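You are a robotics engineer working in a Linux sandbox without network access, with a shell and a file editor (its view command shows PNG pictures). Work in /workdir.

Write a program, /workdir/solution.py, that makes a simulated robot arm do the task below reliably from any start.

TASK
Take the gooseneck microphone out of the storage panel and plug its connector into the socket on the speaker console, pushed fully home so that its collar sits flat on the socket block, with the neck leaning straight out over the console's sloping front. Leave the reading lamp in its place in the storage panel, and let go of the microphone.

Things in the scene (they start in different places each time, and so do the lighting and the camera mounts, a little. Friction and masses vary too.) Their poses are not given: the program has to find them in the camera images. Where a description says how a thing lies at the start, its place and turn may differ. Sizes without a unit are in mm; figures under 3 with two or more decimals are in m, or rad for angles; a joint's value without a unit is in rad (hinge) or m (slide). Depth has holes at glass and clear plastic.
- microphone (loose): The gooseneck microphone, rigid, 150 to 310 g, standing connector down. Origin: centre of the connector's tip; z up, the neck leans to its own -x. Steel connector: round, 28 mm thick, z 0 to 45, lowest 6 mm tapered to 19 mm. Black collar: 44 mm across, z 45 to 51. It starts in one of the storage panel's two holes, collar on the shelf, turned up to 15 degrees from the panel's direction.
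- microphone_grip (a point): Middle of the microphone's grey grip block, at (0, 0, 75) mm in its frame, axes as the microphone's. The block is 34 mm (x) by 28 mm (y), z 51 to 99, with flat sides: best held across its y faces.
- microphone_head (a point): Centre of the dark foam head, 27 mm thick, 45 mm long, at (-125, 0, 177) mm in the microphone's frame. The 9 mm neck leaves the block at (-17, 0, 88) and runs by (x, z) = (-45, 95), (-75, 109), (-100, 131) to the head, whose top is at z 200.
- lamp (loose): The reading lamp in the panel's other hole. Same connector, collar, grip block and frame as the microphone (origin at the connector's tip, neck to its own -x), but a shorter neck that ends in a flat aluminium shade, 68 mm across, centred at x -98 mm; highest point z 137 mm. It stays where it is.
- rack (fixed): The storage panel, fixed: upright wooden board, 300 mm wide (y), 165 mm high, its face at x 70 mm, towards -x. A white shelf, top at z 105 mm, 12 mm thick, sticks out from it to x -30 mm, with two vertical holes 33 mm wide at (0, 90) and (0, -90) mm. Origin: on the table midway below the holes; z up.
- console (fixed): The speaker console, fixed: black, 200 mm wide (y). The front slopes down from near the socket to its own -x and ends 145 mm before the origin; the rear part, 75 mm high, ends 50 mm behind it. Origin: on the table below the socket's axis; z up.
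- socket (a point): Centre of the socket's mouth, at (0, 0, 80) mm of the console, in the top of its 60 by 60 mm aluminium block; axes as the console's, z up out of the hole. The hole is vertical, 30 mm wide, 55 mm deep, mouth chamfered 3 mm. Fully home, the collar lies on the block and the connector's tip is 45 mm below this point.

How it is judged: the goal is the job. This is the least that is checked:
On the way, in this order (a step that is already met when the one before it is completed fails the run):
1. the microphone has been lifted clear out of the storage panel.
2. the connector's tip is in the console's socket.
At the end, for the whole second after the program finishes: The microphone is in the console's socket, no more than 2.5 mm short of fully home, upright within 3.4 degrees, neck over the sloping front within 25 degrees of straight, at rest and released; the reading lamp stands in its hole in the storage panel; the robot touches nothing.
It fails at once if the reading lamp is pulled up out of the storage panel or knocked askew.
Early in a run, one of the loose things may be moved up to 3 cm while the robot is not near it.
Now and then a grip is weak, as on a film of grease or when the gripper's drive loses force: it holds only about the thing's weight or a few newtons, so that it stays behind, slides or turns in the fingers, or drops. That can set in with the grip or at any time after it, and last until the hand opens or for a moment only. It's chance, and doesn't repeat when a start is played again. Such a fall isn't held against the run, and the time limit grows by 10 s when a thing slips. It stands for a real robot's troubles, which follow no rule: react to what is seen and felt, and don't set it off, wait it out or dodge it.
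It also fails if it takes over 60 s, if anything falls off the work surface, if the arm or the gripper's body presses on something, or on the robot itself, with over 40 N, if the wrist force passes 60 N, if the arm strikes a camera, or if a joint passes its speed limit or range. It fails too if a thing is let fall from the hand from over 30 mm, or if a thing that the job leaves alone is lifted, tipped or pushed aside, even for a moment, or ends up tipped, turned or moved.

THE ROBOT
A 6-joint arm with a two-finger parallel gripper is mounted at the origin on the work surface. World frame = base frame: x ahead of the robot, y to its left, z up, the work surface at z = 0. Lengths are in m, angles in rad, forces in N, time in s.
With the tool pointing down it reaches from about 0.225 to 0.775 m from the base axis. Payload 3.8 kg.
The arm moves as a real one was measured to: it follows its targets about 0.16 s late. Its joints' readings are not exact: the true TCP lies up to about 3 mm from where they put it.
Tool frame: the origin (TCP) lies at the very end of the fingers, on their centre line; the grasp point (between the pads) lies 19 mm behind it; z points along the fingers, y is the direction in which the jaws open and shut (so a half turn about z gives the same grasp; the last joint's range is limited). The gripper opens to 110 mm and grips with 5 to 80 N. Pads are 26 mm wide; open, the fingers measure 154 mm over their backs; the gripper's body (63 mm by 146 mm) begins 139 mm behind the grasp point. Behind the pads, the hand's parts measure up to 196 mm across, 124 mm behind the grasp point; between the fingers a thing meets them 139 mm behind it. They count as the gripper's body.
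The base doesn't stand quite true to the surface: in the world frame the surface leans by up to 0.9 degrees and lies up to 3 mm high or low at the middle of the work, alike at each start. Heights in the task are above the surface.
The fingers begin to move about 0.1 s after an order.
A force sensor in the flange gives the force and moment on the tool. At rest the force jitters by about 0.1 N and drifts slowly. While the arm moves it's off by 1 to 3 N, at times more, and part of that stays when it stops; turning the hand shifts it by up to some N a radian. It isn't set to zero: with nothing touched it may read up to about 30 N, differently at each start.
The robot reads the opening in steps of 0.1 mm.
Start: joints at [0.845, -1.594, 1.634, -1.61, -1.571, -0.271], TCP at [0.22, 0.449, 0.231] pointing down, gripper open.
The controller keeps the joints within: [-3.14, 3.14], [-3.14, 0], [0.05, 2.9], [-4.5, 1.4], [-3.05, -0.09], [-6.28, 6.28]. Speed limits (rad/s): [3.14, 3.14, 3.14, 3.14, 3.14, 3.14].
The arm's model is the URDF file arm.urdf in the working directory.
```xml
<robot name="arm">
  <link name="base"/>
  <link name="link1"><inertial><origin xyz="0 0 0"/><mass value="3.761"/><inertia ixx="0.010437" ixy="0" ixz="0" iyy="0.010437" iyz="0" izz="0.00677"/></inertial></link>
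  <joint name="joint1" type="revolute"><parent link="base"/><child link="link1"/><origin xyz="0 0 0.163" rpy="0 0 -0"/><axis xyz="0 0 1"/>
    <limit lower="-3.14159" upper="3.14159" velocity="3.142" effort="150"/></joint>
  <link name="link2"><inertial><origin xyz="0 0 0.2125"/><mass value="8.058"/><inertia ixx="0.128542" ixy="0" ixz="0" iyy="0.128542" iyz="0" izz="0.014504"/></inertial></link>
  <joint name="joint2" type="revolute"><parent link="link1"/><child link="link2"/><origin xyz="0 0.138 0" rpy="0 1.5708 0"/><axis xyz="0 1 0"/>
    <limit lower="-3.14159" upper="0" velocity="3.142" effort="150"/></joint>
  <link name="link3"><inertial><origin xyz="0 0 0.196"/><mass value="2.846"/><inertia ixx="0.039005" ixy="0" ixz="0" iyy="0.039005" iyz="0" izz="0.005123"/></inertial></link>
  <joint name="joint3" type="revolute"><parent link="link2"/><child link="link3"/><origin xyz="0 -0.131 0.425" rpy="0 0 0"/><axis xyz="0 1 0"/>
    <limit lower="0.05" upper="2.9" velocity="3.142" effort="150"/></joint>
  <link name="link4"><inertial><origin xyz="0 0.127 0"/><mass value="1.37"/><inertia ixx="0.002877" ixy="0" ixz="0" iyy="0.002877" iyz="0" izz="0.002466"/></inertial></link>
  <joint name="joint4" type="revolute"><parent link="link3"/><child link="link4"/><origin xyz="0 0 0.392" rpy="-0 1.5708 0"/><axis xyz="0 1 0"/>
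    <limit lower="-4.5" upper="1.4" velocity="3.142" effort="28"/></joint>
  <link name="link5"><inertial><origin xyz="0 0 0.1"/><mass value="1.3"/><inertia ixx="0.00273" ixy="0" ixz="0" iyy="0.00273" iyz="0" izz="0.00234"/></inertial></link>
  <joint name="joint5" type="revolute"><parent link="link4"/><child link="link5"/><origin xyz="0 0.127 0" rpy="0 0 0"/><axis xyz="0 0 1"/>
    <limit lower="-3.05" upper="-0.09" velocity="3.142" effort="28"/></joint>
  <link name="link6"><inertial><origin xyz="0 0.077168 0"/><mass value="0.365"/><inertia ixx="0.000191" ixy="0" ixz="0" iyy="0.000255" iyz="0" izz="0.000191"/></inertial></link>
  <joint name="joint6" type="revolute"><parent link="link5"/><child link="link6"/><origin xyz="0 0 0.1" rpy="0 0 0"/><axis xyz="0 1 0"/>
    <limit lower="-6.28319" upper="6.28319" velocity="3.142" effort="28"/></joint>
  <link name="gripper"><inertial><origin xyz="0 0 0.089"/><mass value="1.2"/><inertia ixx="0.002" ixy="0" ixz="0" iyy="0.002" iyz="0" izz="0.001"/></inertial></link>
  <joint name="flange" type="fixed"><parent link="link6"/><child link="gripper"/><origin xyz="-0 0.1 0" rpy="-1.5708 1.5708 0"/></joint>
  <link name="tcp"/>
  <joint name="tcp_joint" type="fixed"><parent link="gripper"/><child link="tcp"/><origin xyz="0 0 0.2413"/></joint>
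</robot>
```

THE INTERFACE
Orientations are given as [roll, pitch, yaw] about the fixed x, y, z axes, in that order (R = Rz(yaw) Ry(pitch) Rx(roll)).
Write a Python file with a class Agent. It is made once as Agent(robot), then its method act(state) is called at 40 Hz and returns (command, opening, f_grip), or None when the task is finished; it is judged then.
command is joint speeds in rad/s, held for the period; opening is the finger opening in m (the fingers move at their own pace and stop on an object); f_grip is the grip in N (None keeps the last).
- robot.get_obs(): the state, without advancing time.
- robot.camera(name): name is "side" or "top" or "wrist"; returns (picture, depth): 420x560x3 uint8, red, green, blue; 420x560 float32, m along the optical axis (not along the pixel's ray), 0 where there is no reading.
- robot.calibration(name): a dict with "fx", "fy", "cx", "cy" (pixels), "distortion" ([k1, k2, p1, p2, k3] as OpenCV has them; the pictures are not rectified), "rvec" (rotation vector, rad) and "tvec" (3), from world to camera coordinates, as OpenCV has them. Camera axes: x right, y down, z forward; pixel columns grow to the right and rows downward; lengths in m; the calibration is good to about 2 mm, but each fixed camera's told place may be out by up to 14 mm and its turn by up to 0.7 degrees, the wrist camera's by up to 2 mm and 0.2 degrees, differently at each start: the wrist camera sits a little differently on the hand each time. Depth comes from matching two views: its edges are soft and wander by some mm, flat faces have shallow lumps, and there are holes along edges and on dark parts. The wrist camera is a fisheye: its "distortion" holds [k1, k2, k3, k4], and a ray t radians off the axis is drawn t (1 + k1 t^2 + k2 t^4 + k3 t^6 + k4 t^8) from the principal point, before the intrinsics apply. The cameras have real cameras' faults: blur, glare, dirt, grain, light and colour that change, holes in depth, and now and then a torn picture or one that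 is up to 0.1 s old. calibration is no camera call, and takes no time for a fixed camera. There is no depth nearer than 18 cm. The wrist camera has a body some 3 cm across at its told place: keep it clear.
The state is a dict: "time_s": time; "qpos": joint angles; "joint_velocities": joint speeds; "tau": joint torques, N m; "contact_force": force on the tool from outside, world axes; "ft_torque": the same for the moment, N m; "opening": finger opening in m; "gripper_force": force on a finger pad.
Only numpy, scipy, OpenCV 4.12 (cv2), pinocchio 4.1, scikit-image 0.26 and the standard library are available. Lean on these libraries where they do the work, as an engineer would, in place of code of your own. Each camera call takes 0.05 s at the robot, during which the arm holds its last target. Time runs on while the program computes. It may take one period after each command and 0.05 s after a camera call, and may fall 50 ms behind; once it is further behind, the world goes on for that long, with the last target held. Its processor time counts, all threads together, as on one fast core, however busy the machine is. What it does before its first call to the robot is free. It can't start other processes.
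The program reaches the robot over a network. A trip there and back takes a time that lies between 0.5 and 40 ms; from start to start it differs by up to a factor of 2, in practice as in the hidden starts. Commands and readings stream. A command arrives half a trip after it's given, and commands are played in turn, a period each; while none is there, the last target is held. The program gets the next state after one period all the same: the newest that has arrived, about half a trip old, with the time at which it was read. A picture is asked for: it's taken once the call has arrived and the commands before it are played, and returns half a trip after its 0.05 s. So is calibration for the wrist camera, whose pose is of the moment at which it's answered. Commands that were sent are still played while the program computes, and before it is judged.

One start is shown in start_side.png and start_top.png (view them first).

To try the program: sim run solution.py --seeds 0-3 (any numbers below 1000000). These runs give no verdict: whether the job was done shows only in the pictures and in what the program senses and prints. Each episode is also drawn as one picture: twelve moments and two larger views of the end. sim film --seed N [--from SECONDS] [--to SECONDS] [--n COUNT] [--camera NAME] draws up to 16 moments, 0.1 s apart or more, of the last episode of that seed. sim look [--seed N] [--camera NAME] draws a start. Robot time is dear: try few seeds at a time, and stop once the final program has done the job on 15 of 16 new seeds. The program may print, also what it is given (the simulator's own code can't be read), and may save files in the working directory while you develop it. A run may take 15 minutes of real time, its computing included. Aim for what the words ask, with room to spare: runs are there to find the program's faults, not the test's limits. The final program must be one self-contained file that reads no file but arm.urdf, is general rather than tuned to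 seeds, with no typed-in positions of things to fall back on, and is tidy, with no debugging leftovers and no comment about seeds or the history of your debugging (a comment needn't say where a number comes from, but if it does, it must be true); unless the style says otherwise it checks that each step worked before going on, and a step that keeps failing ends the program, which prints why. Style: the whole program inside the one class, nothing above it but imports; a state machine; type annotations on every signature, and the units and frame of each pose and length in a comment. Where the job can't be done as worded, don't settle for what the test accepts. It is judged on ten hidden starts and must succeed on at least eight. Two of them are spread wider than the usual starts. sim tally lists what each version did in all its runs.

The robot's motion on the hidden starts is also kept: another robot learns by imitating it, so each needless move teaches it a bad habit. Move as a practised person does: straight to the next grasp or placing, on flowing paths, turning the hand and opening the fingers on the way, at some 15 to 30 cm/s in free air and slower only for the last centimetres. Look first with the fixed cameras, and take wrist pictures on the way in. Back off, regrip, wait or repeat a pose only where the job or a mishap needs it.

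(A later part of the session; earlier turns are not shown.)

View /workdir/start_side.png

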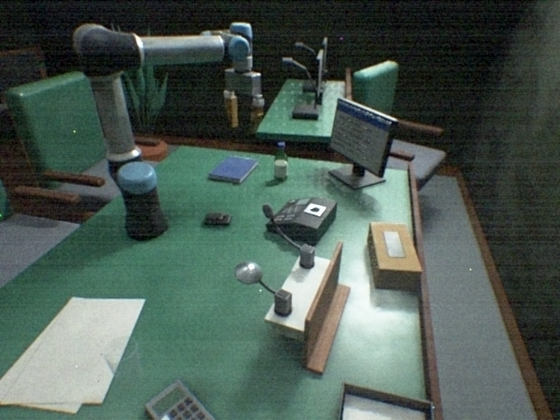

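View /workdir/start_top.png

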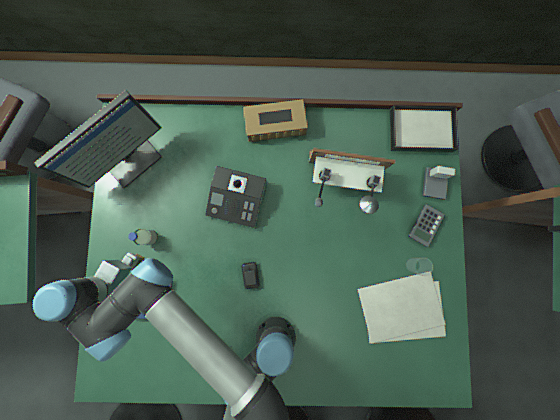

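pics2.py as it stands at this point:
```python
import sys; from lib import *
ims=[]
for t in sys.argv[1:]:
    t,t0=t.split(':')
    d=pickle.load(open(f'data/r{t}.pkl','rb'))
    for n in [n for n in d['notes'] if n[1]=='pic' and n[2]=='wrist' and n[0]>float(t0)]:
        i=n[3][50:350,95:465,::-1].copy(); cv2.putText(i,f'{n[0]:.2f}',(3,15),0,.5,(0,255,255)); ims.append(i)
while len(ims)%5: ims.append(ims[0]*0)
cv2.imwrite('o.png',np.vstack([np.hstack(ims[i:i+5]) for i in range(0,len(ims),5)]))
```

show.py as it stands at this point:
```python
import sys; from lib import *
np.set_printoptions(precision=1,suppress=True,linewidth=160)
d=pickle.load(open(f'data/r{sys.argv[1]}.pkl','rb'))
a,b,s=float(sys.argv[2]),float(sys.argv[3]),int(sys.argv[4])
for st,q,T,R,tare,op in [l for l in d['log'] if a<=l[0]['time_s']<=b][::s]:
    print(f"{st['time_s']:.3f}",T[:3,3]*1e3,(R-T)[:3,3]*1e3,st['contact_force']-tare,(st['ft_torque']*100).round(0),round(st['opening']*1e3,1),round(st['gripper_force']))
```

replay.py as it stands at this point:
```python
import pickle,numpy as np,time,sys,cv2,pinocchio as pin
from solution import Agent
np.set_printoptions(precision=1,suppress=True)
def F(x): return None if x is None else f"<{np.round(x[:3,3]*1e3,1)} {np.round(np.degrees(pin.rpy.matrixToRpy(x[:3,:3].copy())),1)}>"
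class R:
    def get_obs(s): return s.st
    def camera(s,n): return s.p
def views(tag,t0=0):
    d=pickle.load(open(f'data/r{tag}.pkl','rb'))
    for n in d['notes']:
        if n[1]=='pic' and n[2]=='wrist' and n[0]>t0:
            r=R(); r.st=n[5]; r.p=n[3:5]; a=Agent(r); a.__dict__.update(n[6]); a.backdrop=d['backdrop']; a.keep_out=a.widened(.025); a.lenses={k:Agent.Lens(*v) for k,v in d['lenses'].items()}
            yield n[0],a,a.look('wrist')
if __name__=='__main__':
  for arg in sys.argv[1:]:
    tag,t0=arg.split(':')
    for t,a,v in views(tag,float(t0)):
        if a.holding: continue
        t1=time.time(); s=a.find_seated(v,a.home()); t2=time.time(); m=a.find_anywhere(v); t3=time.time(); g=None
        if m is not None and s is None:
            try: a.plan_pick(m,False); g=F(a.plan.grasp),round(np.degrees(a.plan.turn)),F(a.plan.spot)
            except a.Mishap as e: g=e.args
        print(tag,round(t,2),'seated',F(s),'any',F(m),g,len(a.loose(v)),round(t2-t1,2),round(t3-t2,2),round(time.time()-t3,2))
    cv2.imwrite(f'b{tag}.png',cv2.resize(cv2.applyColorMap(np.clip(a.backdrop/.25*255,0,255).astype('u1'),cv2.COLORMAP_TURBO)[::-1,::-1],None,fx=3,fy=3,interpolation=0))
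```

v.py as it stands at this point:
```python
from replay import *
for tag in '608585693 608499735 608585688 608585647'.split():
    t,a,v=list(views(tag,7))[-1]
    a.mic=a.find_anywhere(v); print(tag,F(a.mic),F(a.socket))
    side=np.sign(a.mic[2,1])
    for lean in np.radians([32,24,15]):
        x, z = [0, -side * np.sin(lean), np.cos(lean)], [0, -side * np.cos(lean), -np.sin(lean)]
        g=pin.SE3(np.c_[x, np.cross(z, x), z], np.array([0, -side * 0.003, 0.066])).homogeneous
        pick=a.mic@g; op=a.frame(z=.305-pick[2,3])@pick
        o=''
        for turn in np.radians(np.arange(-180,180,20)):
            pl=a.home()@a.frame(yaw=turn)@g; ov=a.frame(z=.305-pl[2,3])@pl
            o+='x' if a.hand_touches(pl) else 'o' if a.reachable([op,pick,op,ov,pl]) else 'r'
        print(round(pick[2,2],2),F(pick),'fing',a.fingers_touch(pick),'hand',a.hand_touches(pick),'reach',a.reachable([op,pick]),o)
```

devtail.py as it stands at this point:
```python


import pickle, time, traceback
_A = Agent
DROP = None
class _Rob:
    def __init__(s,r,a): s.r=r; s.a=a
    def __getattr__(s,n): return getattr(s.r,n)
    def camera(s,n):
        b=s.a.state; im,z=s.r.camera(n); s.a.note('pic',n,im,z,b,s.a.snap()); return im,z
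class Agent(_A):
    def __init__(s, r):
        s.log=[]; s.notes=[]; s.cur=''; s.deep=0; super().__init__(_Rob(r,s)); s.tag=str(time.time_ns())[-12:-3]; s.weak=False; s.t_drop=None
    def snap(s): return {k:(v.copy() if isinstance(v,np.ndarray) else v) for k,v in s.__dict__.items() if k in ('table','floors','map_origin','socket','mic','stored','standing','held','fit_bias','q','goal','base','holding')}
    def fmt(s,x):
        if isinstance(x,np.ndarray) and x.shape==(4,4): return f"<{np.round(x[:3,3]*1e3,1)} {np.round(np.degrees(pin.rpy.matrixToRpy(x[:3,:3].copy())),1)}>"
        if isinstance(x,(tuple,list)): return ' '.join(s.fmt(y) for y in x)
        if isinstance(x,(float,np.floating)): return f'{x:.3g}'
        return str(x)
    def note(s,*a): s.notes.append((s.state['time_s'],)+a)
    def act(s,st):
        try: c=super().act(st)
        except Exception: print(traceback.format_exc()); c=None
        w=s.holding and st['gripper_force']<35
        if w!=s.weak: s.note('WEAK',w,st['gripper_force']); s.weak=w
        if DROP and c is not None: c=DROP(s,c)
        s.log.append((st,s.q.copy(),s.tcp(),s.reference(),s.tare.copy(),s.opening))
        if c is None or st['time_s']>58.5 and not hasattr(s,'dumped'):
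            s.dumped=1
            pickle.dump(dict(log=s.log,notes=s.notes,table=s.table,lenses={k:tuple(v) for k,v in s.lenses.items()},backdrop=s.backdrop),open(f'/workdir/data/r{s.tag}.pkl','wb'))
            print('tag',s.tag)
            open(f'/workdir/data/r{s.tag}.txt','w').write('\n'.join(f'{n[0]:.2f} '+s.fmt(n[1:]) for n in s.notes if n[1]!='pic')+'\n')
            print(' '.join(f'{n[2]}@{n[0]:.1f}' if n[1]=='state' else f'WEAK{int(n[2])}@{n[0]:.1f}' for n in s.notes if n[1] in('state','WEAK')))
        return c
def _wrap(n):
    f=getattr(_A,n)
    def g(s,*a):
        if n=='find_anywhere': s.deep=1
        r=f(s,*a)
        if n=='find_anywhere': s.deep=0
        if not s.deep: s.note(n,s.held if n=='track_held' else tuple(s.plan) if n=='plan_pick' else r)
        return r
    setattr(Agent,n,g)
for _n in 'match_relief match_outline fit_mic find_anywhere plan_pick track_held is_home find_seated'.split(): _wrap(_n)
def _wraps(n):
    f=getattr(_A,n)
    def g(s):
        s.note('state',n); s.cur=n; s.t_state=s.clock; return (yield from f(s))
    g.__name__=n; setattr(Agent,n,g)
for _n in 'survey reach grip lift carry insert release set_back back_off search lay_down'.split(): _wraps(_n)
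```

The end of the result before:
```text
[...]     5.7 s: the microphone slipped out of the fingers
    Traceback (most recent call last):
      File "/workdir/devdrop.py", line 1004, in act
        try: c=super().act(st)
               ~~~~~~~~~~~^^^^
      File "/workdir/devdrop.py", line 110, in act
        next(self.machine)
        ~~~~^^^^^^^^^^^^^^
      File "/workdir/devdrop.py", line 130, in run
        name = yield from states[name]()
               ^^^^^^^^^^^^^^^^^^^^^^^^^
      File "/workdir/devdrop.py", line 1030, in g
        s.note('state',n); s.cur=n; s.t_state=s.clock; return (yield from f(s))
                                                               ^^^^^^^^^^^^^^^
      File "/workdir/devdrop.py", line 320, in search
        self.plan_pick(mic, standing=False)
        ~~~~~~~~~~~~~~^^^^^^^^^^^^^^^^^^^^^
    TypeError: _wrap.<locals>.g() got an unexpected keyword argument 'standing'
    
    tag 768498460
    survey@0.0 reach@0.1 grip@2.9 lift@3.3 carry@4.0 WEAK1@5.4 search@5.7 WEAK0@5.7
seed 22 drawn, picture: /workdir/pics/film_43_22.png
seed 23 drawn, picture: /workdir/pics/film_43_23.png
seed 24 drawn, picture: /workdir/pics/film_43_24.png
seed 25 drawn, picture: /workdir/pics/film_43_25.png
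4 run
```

```bash
cd /workdir; sed -i 's/def g(s,\*a):/def g(s,*a,**k):/; s/r=f(s,\*a)/r=f(s,*a,**k)/' devtail.py; sed -n '/DROP/,$p' data/r768538114.txt; python3 pics2.py 768538114:8.5 768380385:8 768476559:7 768498460:6; cp o.png o2.png; cat solution.py devtail.py drop.py > devdrop.py; sim run devdrop.py --seeds 23-25
```

View /workdir/o2.png

```text
8.05 DROP
8.18 WEAK True 6.56
8.45 state search
8.45 WEAK False 0
10.15 fit_mic <[494.8 256.5  35. ] [ 0. -0.  8.]> 0
10.15 find_seated None
10.15 fit_mic <[ 618.5 -302.3   60. ] [ 0.  -0.   3.3]> 0
10.15 find_seated None
10.15 find_anywhere None
12.07 fit_mic <[494.8 256.5  35. ] [ 0. -0.  8.]> 0
12.07 find_seated None
12.07 fit_mic <[ 618.5 -302.3   60. ] [ 0.  -0.   3.3]> 0
12.07 find_seated None
12.07 find_anywhere <[ 503.9 -185.5   27.7] [ 98.1   3.9 -39.8]>
seed 23: ran (26.62 s, 0.74 s of it while the program computed)
  peaks (forces smoothed over 0.04 s; joint_speed as a share of its limit): {'wrist_N': 10.05, 'joint_speed': 0.51}
  printed:
    7.6 s: the microphone slipped out of the fingers
    21.5 s: the microphone is not seen seated in the socket
    The microphone is plugged in.
    tag 799036321
    survey@0.0 reach@0.1 grip@4.9 lift@5.3 carry@6.0 WEAK1@7.4 search@7.6 WEAK0@7.6 reach@9.3 grip@13.5 lift@13.8 carry@15.1 insert@18.3 release@20.4 search@21.5
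seed 24: ran (34.39 s, 0.78 s of it while the program computed)
  peaks (forces smoothed over 0.04 s; joint_speed as a share of its limit): {'wrist_N': 10.02, 'joint_speed': 0.4}
  printed:
    6.9 s: the microphone slipped out of the fingers
    21.7 s: the microphone is not seen seated in the socket
    The microphone is plugged in.
    tag 799049762
    survey@0.0 reach@0.1 grip@4.4 lift@4.7 carry@5.4 WEAK1@6.6 search@6.9 WEAK0@6.9 reach@10.3 grip@13.9 lift@14.3 carry@15.5 insert@18.9 release@20.6 search@21.7 reach@25.3 grip@27.4 lift@27.8 carry@28.6 insert@30.2 release@31.9
seed 25: ran (34.02 s, 1.68 s of it while the program computed)
  peaks (forces smoothed over 0.04 s; joint_speed as a share of its limit): {'wrist_N': 31.33, 'joint_speed': 0.62}
  printed:
    3.5 s: the grip went weak
    7.1 s: the microphone slipped out of the fingers
    11.4 s: the hand met something
    17.3 s: the hand met something
    23.1 s: the hand met something
    29.0 s: the hand met something
    Giving up: the hand met something
    tag 798930379
    survey@0.0 reach@0.1 grip@3.0 lift@3.4 set_back@3.5 reach@3.7 grip@4.3 lift@4.6 carry@5.3 WEAK1@6.8 search@7.1 WEAK0@7.1 reach@8.8 back_off@11.4 search@11.8 reach@14.7 back_off@17.3 search@17.7 reach@20.7 back_off@23.1 search@23.5 reach@26.5 back_off@29.0 search@29.4
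seed 23 drawn, picture: /workdir/pics/film_46_23.png
seed 24 drawn, picture: /workdir/pics/film_46_24.png
seed 25 drawn, picture: /workdir/pics/film_46_25.png
3 run
```

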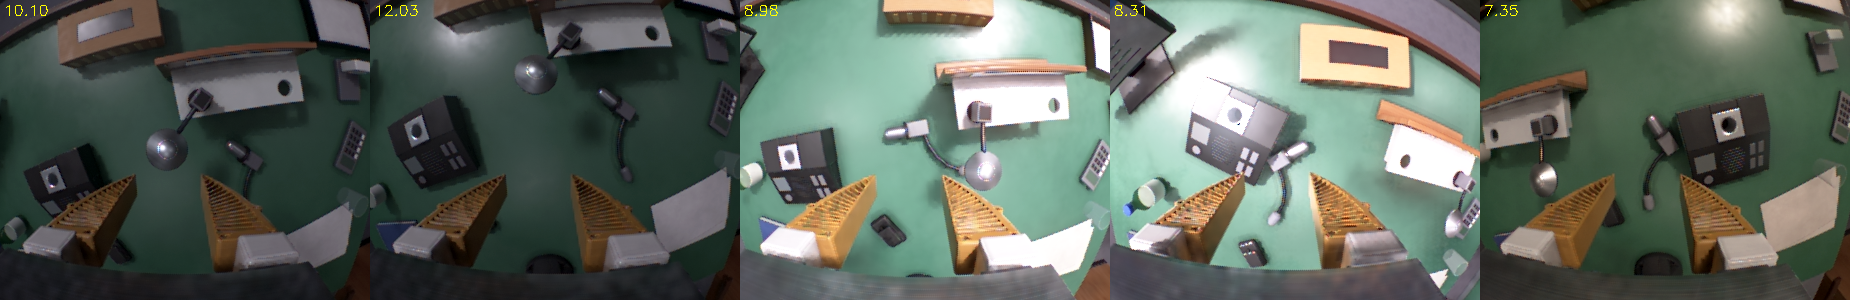

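```bash
cd /workdir; sed -n '/DROP/,$p' data/r798930379.txt | head -24; python3 show.py 798930379 10.6 11.7 2; sed -n '/DROP/,$p' data/r799049762.txt;  sed -n '/^18/,$p' data/r799036321.txt; python3 pics2.py 798930379:8 799036321:20; cp o.png o2.png
```

View /workdir/o2.png

```text
6.66 DROP
6.78 WEAK True 7.78
7.06 state search
7.06 WEAK False 0
8.76 fit_mic <[ 431.2 -246.4   35. ] [ 0. -0.  8.]> 0
8.76 find_seated None
8.76 fit_mic <[489.6 344.8  60. ] [ 0.   0.  -6.5]> 0
8.76 find_seated None
8.76 find_anywhere <[457.7 -12.1  26.8] [ 97.2   3.2 -55. ]>
8.76 plan_pick <[ 0. -3. 66.] [-180.  -66.  -90.]> 0.034 0.349 None
8.76 state reach
9.19 fit_mic <[457.8 -12.3  26.8] [ 97.1   3.1 -55.1]> 0.946
11.42 state back_off
11.77 state search
14.74 fit_mic <[ 431.2 -246.4   35. ] [ 0. -0.  8.]> 0
14.74 find_seated None
14.74 fit_mic <[489.6 344.8  60. ] [ 0.   0.  -6.5]> 0
14.74 find_seated None
14.74 find_anywhere <[458.7 -11.   27. ] [ 97.4   3.5 -54.6]>
14.74 plan_pick <[ 0. -3. 66.] [-180.  -66.  -90.]> 0.034 0.349 None
14.74 state reach
17.14 fit_mic <[456.8 -12.3  27.3] [ 97.5   4.4 -55.5]> 0.946
17.32 state back_off
17.69 state search
10.617 [372.9 -78.7 176. ] [ -0.2   0.3 -31.1] [0.2 0.5 0.1] [-78. 109.   6.] 58.0 0
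10.667 [372.9 -78.7 167.1] [ -0.2   0.4 -31.1] [0.5 0.1 0.8] [-77. 110.   5.] 58.0 0
10.717 [372.9 -78.7 158.1] [ -0.2   0.4 -31.1] [0.2 0.2 1.2] [-75. 109.   5.] 58.0 0
10.767 [372.9 -78.8 149.1] [ -0.2   0.4 -31.1] [0.6 0.  1.3] [-78. 109.   4.] 58.0 0
10.817 [372.9 -78.8 140.1] [ -0.    0.5 -30.9] [0.2 0.3 1.3] [-78. 108.   5.] 58.0 0
10.867 [372.9 -78.7 131.1] [  0.4   0.8 -30.2] [-0.  -0.6  1. ] [-76. 107.   7.] 58.0 0
10.917 [373.  -78.7 122.2] [  1.    1.4 -29.1] [ 0.  -0.2 -0.1] [-79. 111.   6.] 58.0 0
10.967 [373.1 -78.5 113.5] [  2.    2.2 -27.6] [-0.   0.5 -0.5] [-79. 111.   9.] 58.0 0
11.017 [373.5 -78.2 105.2] [  3.2   3.2 -25.7] [-0.4 -0.6 -0.7] [-79. 112.   4.] 58.0 0
11.067 [374.2 -77.6  97.3] [  4.4   4.2 -23.7] [-0.   0.2 -1.1] [-81. 112.   6.] 58.0 0
11.117 [375.2 -76.7  90. ] [  5.6   5.2 -21.8] [-0.6  0.3 -1.3] [-82. 113.   6.] 58.0 0
11.167 [376.6 -75.5  83.3] [  6.6   6.  -20.2] [0.1 0.6 0.2] [-81. 112.   6.] 58.0 0
11.217 [378.3 -74.   77.1] [  7.2   6.6 -19.1] [ 1.2 -0.9 -0.3] [-78. 112.   7.] 58.0 0
11.267 [380.3 -72.3  71.3] [  7.6   6.9 -18.5] [-0.6  0.8 -0.4] [-80. 110.   5.] 58.0 0
11.317 [382.5 -70.5  65.8] [  7.9   7.1 -18.1] [-0.9  0.   0.7] [-59. 103.  14.] 58.0 1
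11.367 [384.8 -68.7  60.6] [  7.9   7.2 -17.9] [-3.7 -0.9  8.2] [-58. 119.  16.] 58.0 5
11.417 [387.1 -66.8  55.5] [-0.  0.  0.] [-11.6   0.3  18.3] [ 32. 174.  78.] 58.0 10
11.467 [389.6 -65.3  51. ] [-2.9 -1.6  5.2] [-15.   10.6  28.6] [388.  77. 243.] 57.9 14
11.517 [390.2 -64.2  50.1] [-4.7 -2.6  7.9] [-9.4  7.8 23.5] [293.  26. 183.] 57.9 12
11.567 [389.1 -64.5  52. ] [-5.2 -2.2  8.5] [-0.8  8.9  9.7] [271.  16. 169.] 57.9 8
11.617 [387.7 -64.9  54.3] [-5.4 -1.8  8.7] [ 3.7 10.1  1.4] [211.  13. 134.] 57.9 5
11.667 [386.2 -65.3  56.7] [-5.  -1.4  8.2] [ 3.8  7.  -2.2] [107.  52.  88.] 57.9 3
6.47 DROP
6.59 WEAK True 3.33
6.87 state search
6.87 WEAK False 0
8.57 fit_mic <[636.1 273.2  35. ] [ 0. -0.  6.]> 0
8.57 find_seated None
8.57 fit_mic <[628.4 -99.3  60. ] [ 0. -0. 13.]> 0
8.57 find_seated None
8.57 find_anywhere None
10.31 fit_mic <[636.1 273.2  35. ] [  0.   0. -14.]> 0
10.31 find_seated None
10.31 fit_mic <[628.4 -99.3  60. ] [ 0. -0. 13.]> 0
10.31 find_seated None
10.31 find_anywhere <[535.7 -74.7  27.4] [ 97.9   3.4 -96.3]>
10.31 plan_pick <[ 0. -3. 66.] [-180.  -66.  -90.]> 0.034 0.698 None
10.31 state reach
12.84 fit_mic <[538.3 -71.6  28.2] [ 97.9   2.9 -95.4]> 0.922
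13.47 fit_mic <[538.2 -72.2  28.1] [ 97.7   3.8 -96.7]> 0.918
13.94 state grip
14.27 fit_mic <[-61.8   2.6  23.8] [-114.2    0.   -90. ]> 0.936
14.27 state lift
15.54 fit_mic <[-62.3   2.6  24. ] [-114.2    0.   -90. ]> 0.967
15.54 track_held <[-61.8   2.6  23.8] [-114.2    0.   -90. ]>
15.54 state carry
18.04 fit_mic <[-62.9   2.6  24.2] [-114.2    0.   -90. ]> 0.964
18.04 track_held <[-61.8   2.6  23.8] [-114.2    0.   -90. ]>
18.04 match_outline <[622.6 270.9  80. ] [  0.   0. -10.]> 0.394
18.54 fit_mic <[-62.5   2.6  24. ] [-114.2    0.   -90. ]> 0.964
18.54 track_held <[-61.8   2.6  23.8] [-114.2    0.   -90. ]>
18.54 match_outline <[623.1 270.8  80. ] [  0.   0. -10.]> 0.465
18.94 state insert
20.64 state release
21.69 fit_mic <[622.9 268.8  34.5] [ 0.  -0.  28.6]> 0.959
21.69 find_seated None
21.69 state search
25.27 fit_mic <[625.3 272.6  36.3] [ 0.  -0.  26.5]> 0.854
25.27 find_seated <[625.3 272.6  36.3] [ 0.  -0.  26.5]>
25.27 plan_pick <[ 0.  0. 57.] [180.  -0. 180.]> 0.028 0 None
25.27 is_home False
25.27 state reach
26.07 fit_mic <[623.5 272.5  36.3] [ 0.  -0.  28.6]> 0.863
26.07 match_outline <[625.2 273.4  83.3] [ 0.  -0.  28.6]> 0.452
26.47 fit_mic <[622.6 275.6  36.3] [ 0.  -0.  30.6]> 0.897
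26.47 match_outline <[625.1 274.2  83.3] [ 0.  -0.  30.6]> 0.454
27.42 state grip
27.79 match_outline <[625.6 274.5  83.3] [ 0.  -0.  30.6]> 0.301
27.79 fit_mic <[-2.1  2.6 54.7] [180.    1.2 180. ]> 0.913
27.79 state lift
28.57 fit_mic <[-2.1  2.6 54.7] [180.    1.4 180. ]> 0.917
28.57 track_held <[-0.5  2.6 55.3] [180.  -0. 180.]>
28.57 state carry
28.62 fit_mic <[-1.9  2.6 54.6] [180.    1.4 180. ]> 0.934
28.62 track_held <[-0.5  2.6 55.3] [180.  -0. 180.]>
28.62 match_outline <[625.9 274.9  80. ] [  0.   0. -12.]> 0.373
30.18 state insert
31.93 state release
33.00 fit_mic <[625.5 275.   36.5] [  0.    0.  -12.9]> 0.923
33.00 find_seated <[625.5 275.   36.5] [  0.    0.  -12.9]>
33.00 is_home True
18.19 fit_mic <[-56.2   0.3  34.3] [122.1  -0.   90. ]> 0.94
18.19 track_held <[-56.3   0.3  34.2] [122.  -0.  90.]>
18.19 match_outline <[457.3 326.7  80. ] [ 0. -0.  8.]> 0.502
18.32 state insert
20.42 state release
21.47 fit_mic <[456.7 325.7  34.5] [ 0. -0.  7.]> 0.959
21.47 find_seated None
21.47 state search
25.22 fit_mic <[456.7 331.1  34.4] [ 0.  -0.   8.7]> 0.819
25.22 find_seated <[456.7 331.1  34.4] [ 0.  -0.   8.7]>
25.22 plan_pick <[ 0.  0. 57.] [180.  -0. 180.]> 0.028 0 None
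25.22 is_home True
```

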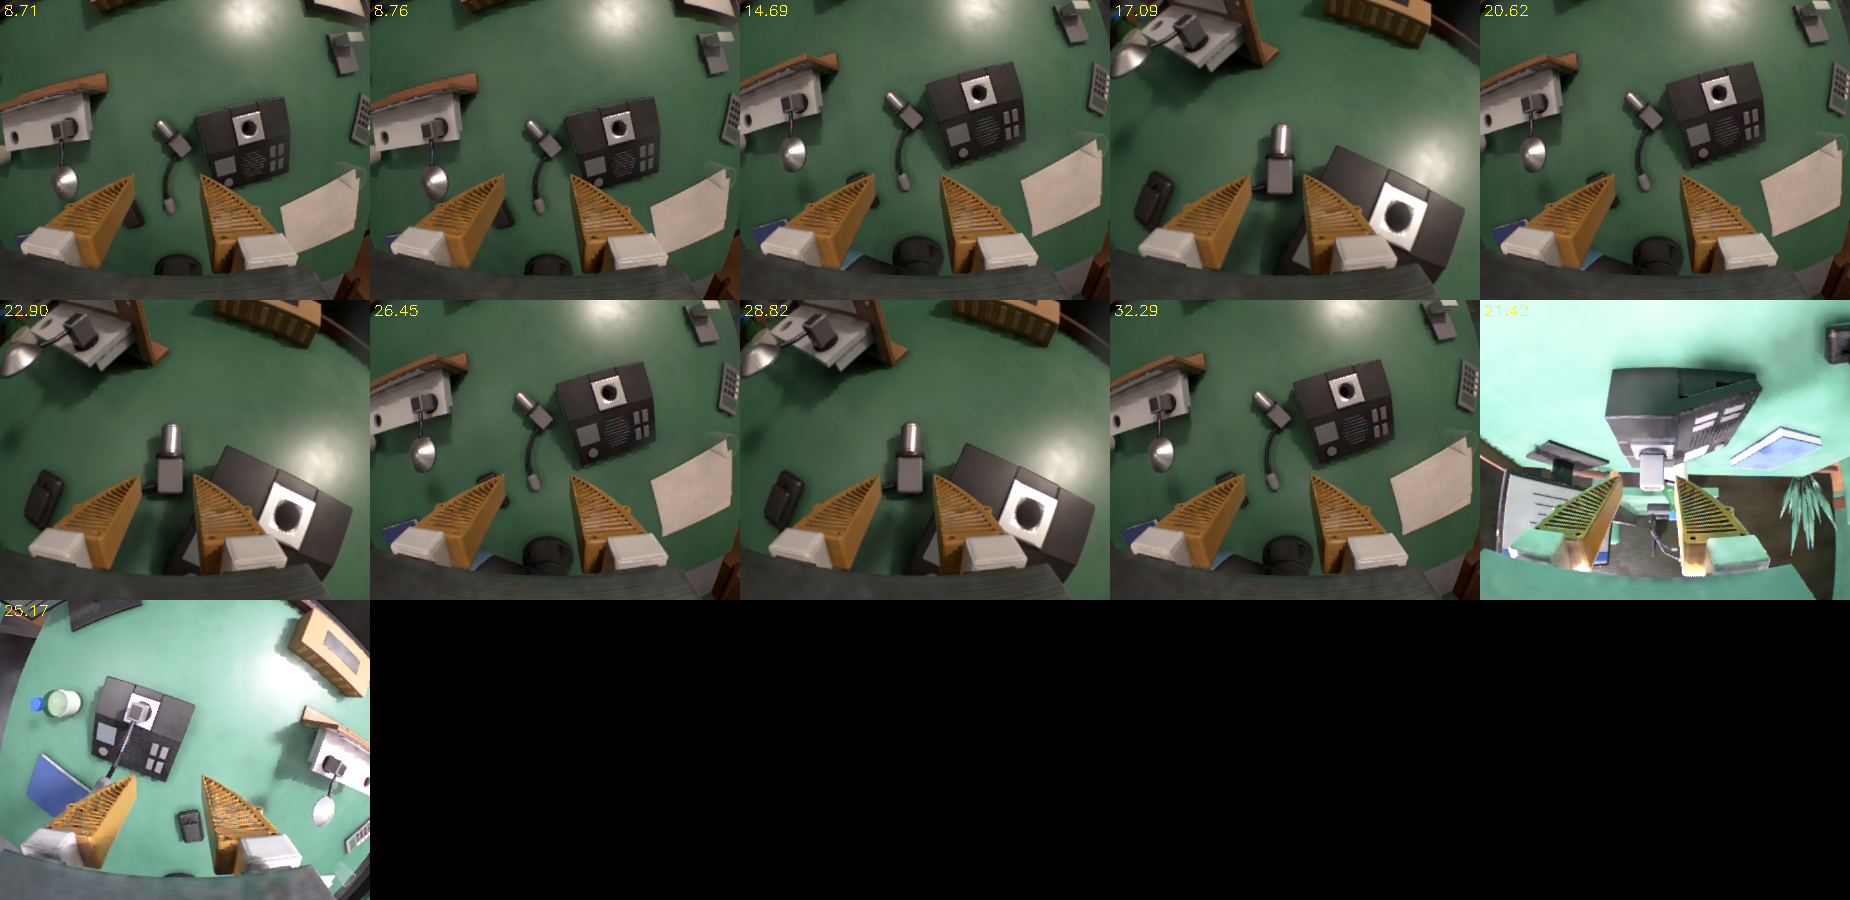

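```bash
cd /workdir; head -4 data/r798930379.txt data/r768498460.txt data/r608585647.txt; cat > v.py <<'E'
from replay import *
import glob
ims=[]
for tag in ['798930379','608585647']:
    d=pickle.load(open(f'data/r{tag}.pkl','rb'))
    n=[n for n in d['notes'] if n[1]=='pic' and n[2]=='top'][0]
    z=n[4]; c=cv2.applyColorMap(np.clip((z-1.0)/.35*255,0,255).astype('u1'),cv2.COLORMAP_TURBO); c[z==0]=0
    ims.append(np.hstack([n[3][...,::-1],c,cv2.resize(cv2.applyColorMap(np.clip(d['backdrop']/.25*255,0,255).astype('u1'),cv2.COLORMAP_TURBO)[::-1,::-1],(572,420),interpolation=0)]))
cv2.imwrite('o.png',np.vstack(ims))
for f in sorted(glob.glob('data/r*.pkl')):
    d=pickle.load(open(f,'rb')); N=d['notes']
    mr=[n[2] for n in N if n[1]=='match_relief']
    P=[n for n in N if n[1]=='pic' and isinstance(n[6],dict) and 'holding' in n[6] and n[6]['holding']]
    if mr and P:
        last=[n for n in N if n[1]=='pic'][-1][6]['socket']
        print(f,round(mr[0][1],2),round(mr[1][1],2),'raw',(last-mr[1][0])[:2,3]*1e3,'registered',(last-P[0][6]['socket'])[:2,3]*1e3,F(np.linalg.inv(last)@mr[1][0])[-8:])
E
python3 v.py
```

View /workdir/o.png

```text
==> data/r798930379.txt <==
0.00 state survey
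0.15 match_relief <[480. 261.   0.] [ 0.   0.  -4.7]> 0.807
0.15 match_relief <[ 429.  -240.5    0. ] [ 0. -0.  8.]> 0.736
0.15 state reach

==> data/r768498460.txt <==
0.00 state survey
0.10 match_relief <[475.5 258.5   0. ] [ 0.   0.  -4.7]> 0.821
0.10 match_relief <[ 419.5 -203.     0. ] [ 0. -0.  8.]> 0.851
0.10 state reach

==> data/r608585647.txt <==
0.00 state survey
0.10 match_relief <[475.5 258.5   0. ] [ 0.   0.  -4.7]> 0.821
0.10 match_relief <[ 419.5 -203.     0. ] [ 0. -0.  8.]> 0.851
0.10 state reach
data/r383559655.pkl 0.83 0.8 raw [ 2.9 12.4] registered [-2.8  9.7] 0. -2.]>
data/r383559657.pkl 0.83 0.81 raw [-0.1  8.4] registered [-4.4 -7.6] 0. -2.]>
data/r412138972.pkl 0.88 0.81 raw [-7.6 -1.7] registered [-6.   4.7] 0.  0.]>
data/r412220319.pkl 0.87 0.8 raw [-0.6 10.8] registered [-9.8  9.9] 0. -4.]>
data/r576567023.pkl 0.84 0.82 raw [-9.4 12.5] registered [-5.3 -1.2] 0. -4.]>
data/r576567029.pkl 0.8 0.8 raw [11.6  7.2] registered [6.7 8. ] 0.  2.]>
data/r576567075.pkl 0.87 0.77 raw [8.3 6. ] registered [-0.1  9.1] 0.  2.]>
data/r576568945.pkl 0.87 0.71 raw [-4.6 15. ] registered [-8.4 23.7] 0.  6.]>
data/r589368648.pkl 0.78 0.82 raw [-9.3  4.1] registered [-5.6  2.3]  0. 0.]>
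data/r589435204.pkl 0.85 0.81 raw [-14.  -10.1] registered [-3.7 -4.7] 0.  2.]>
data/r589887909.pkl 0.82 0.8 raw [1.7 2.9] registered [  4.4 -13.3]  0. 0.]>
data/r590825470.pkl 0.78 0.8 raw [-3.1  2.7] registered [-1.5  5.4]  0. 0.]>
data/r608499735.pkl 0.86 0.83 raw [ 5.5 17.9] registered [0. 0.]  0. 0.]>
data/r608585647.pkl 0.82 0.85 raw [ 6.7 -3.2] registered [0. 0.] 0.  0.]>
data/r608585688.pkl 0.81 0.79 raw [ 5.5 -2.6] registered [0. 0.] 0.  0.]>
data/r608585693.pkl 0.84 0.81 raw [10.1 14. ] registered [0. 0.] 0.  0.]>
data/r768380385.pkl 0.86 0.83 raw [ 5.5 17.9] registered [0. 0.]  0. 0.]>
data/r768476559.pkl 0.81 0.79 raw [ 5.5 -2.6] registered [0. 0.] 0.  0.]>
data/r768498460.pkl 0.82 0.85 raw [ 7.  -3.4] registered [0. 0.] 0.  0.]>
data/r768538114.pkl 0.84 0.81 raw [ 9.8 14. ] registered [0. 0.] 0.  0.]>
data/r798930379.pkl 0.81 0.74 raw [ 2.2 -5.9] registered [0. 0.] 0.  0.]>
data/r799036321.pkl 0.86 0.83 raw [-5.7 10.2] registered [-11.2  -7.7] 0. -2.]>
data/r799049762.pkl 0.81 0.79 raw [-5.1 -0.6] registered [-10.2   1.7] 0. -2.]>
```

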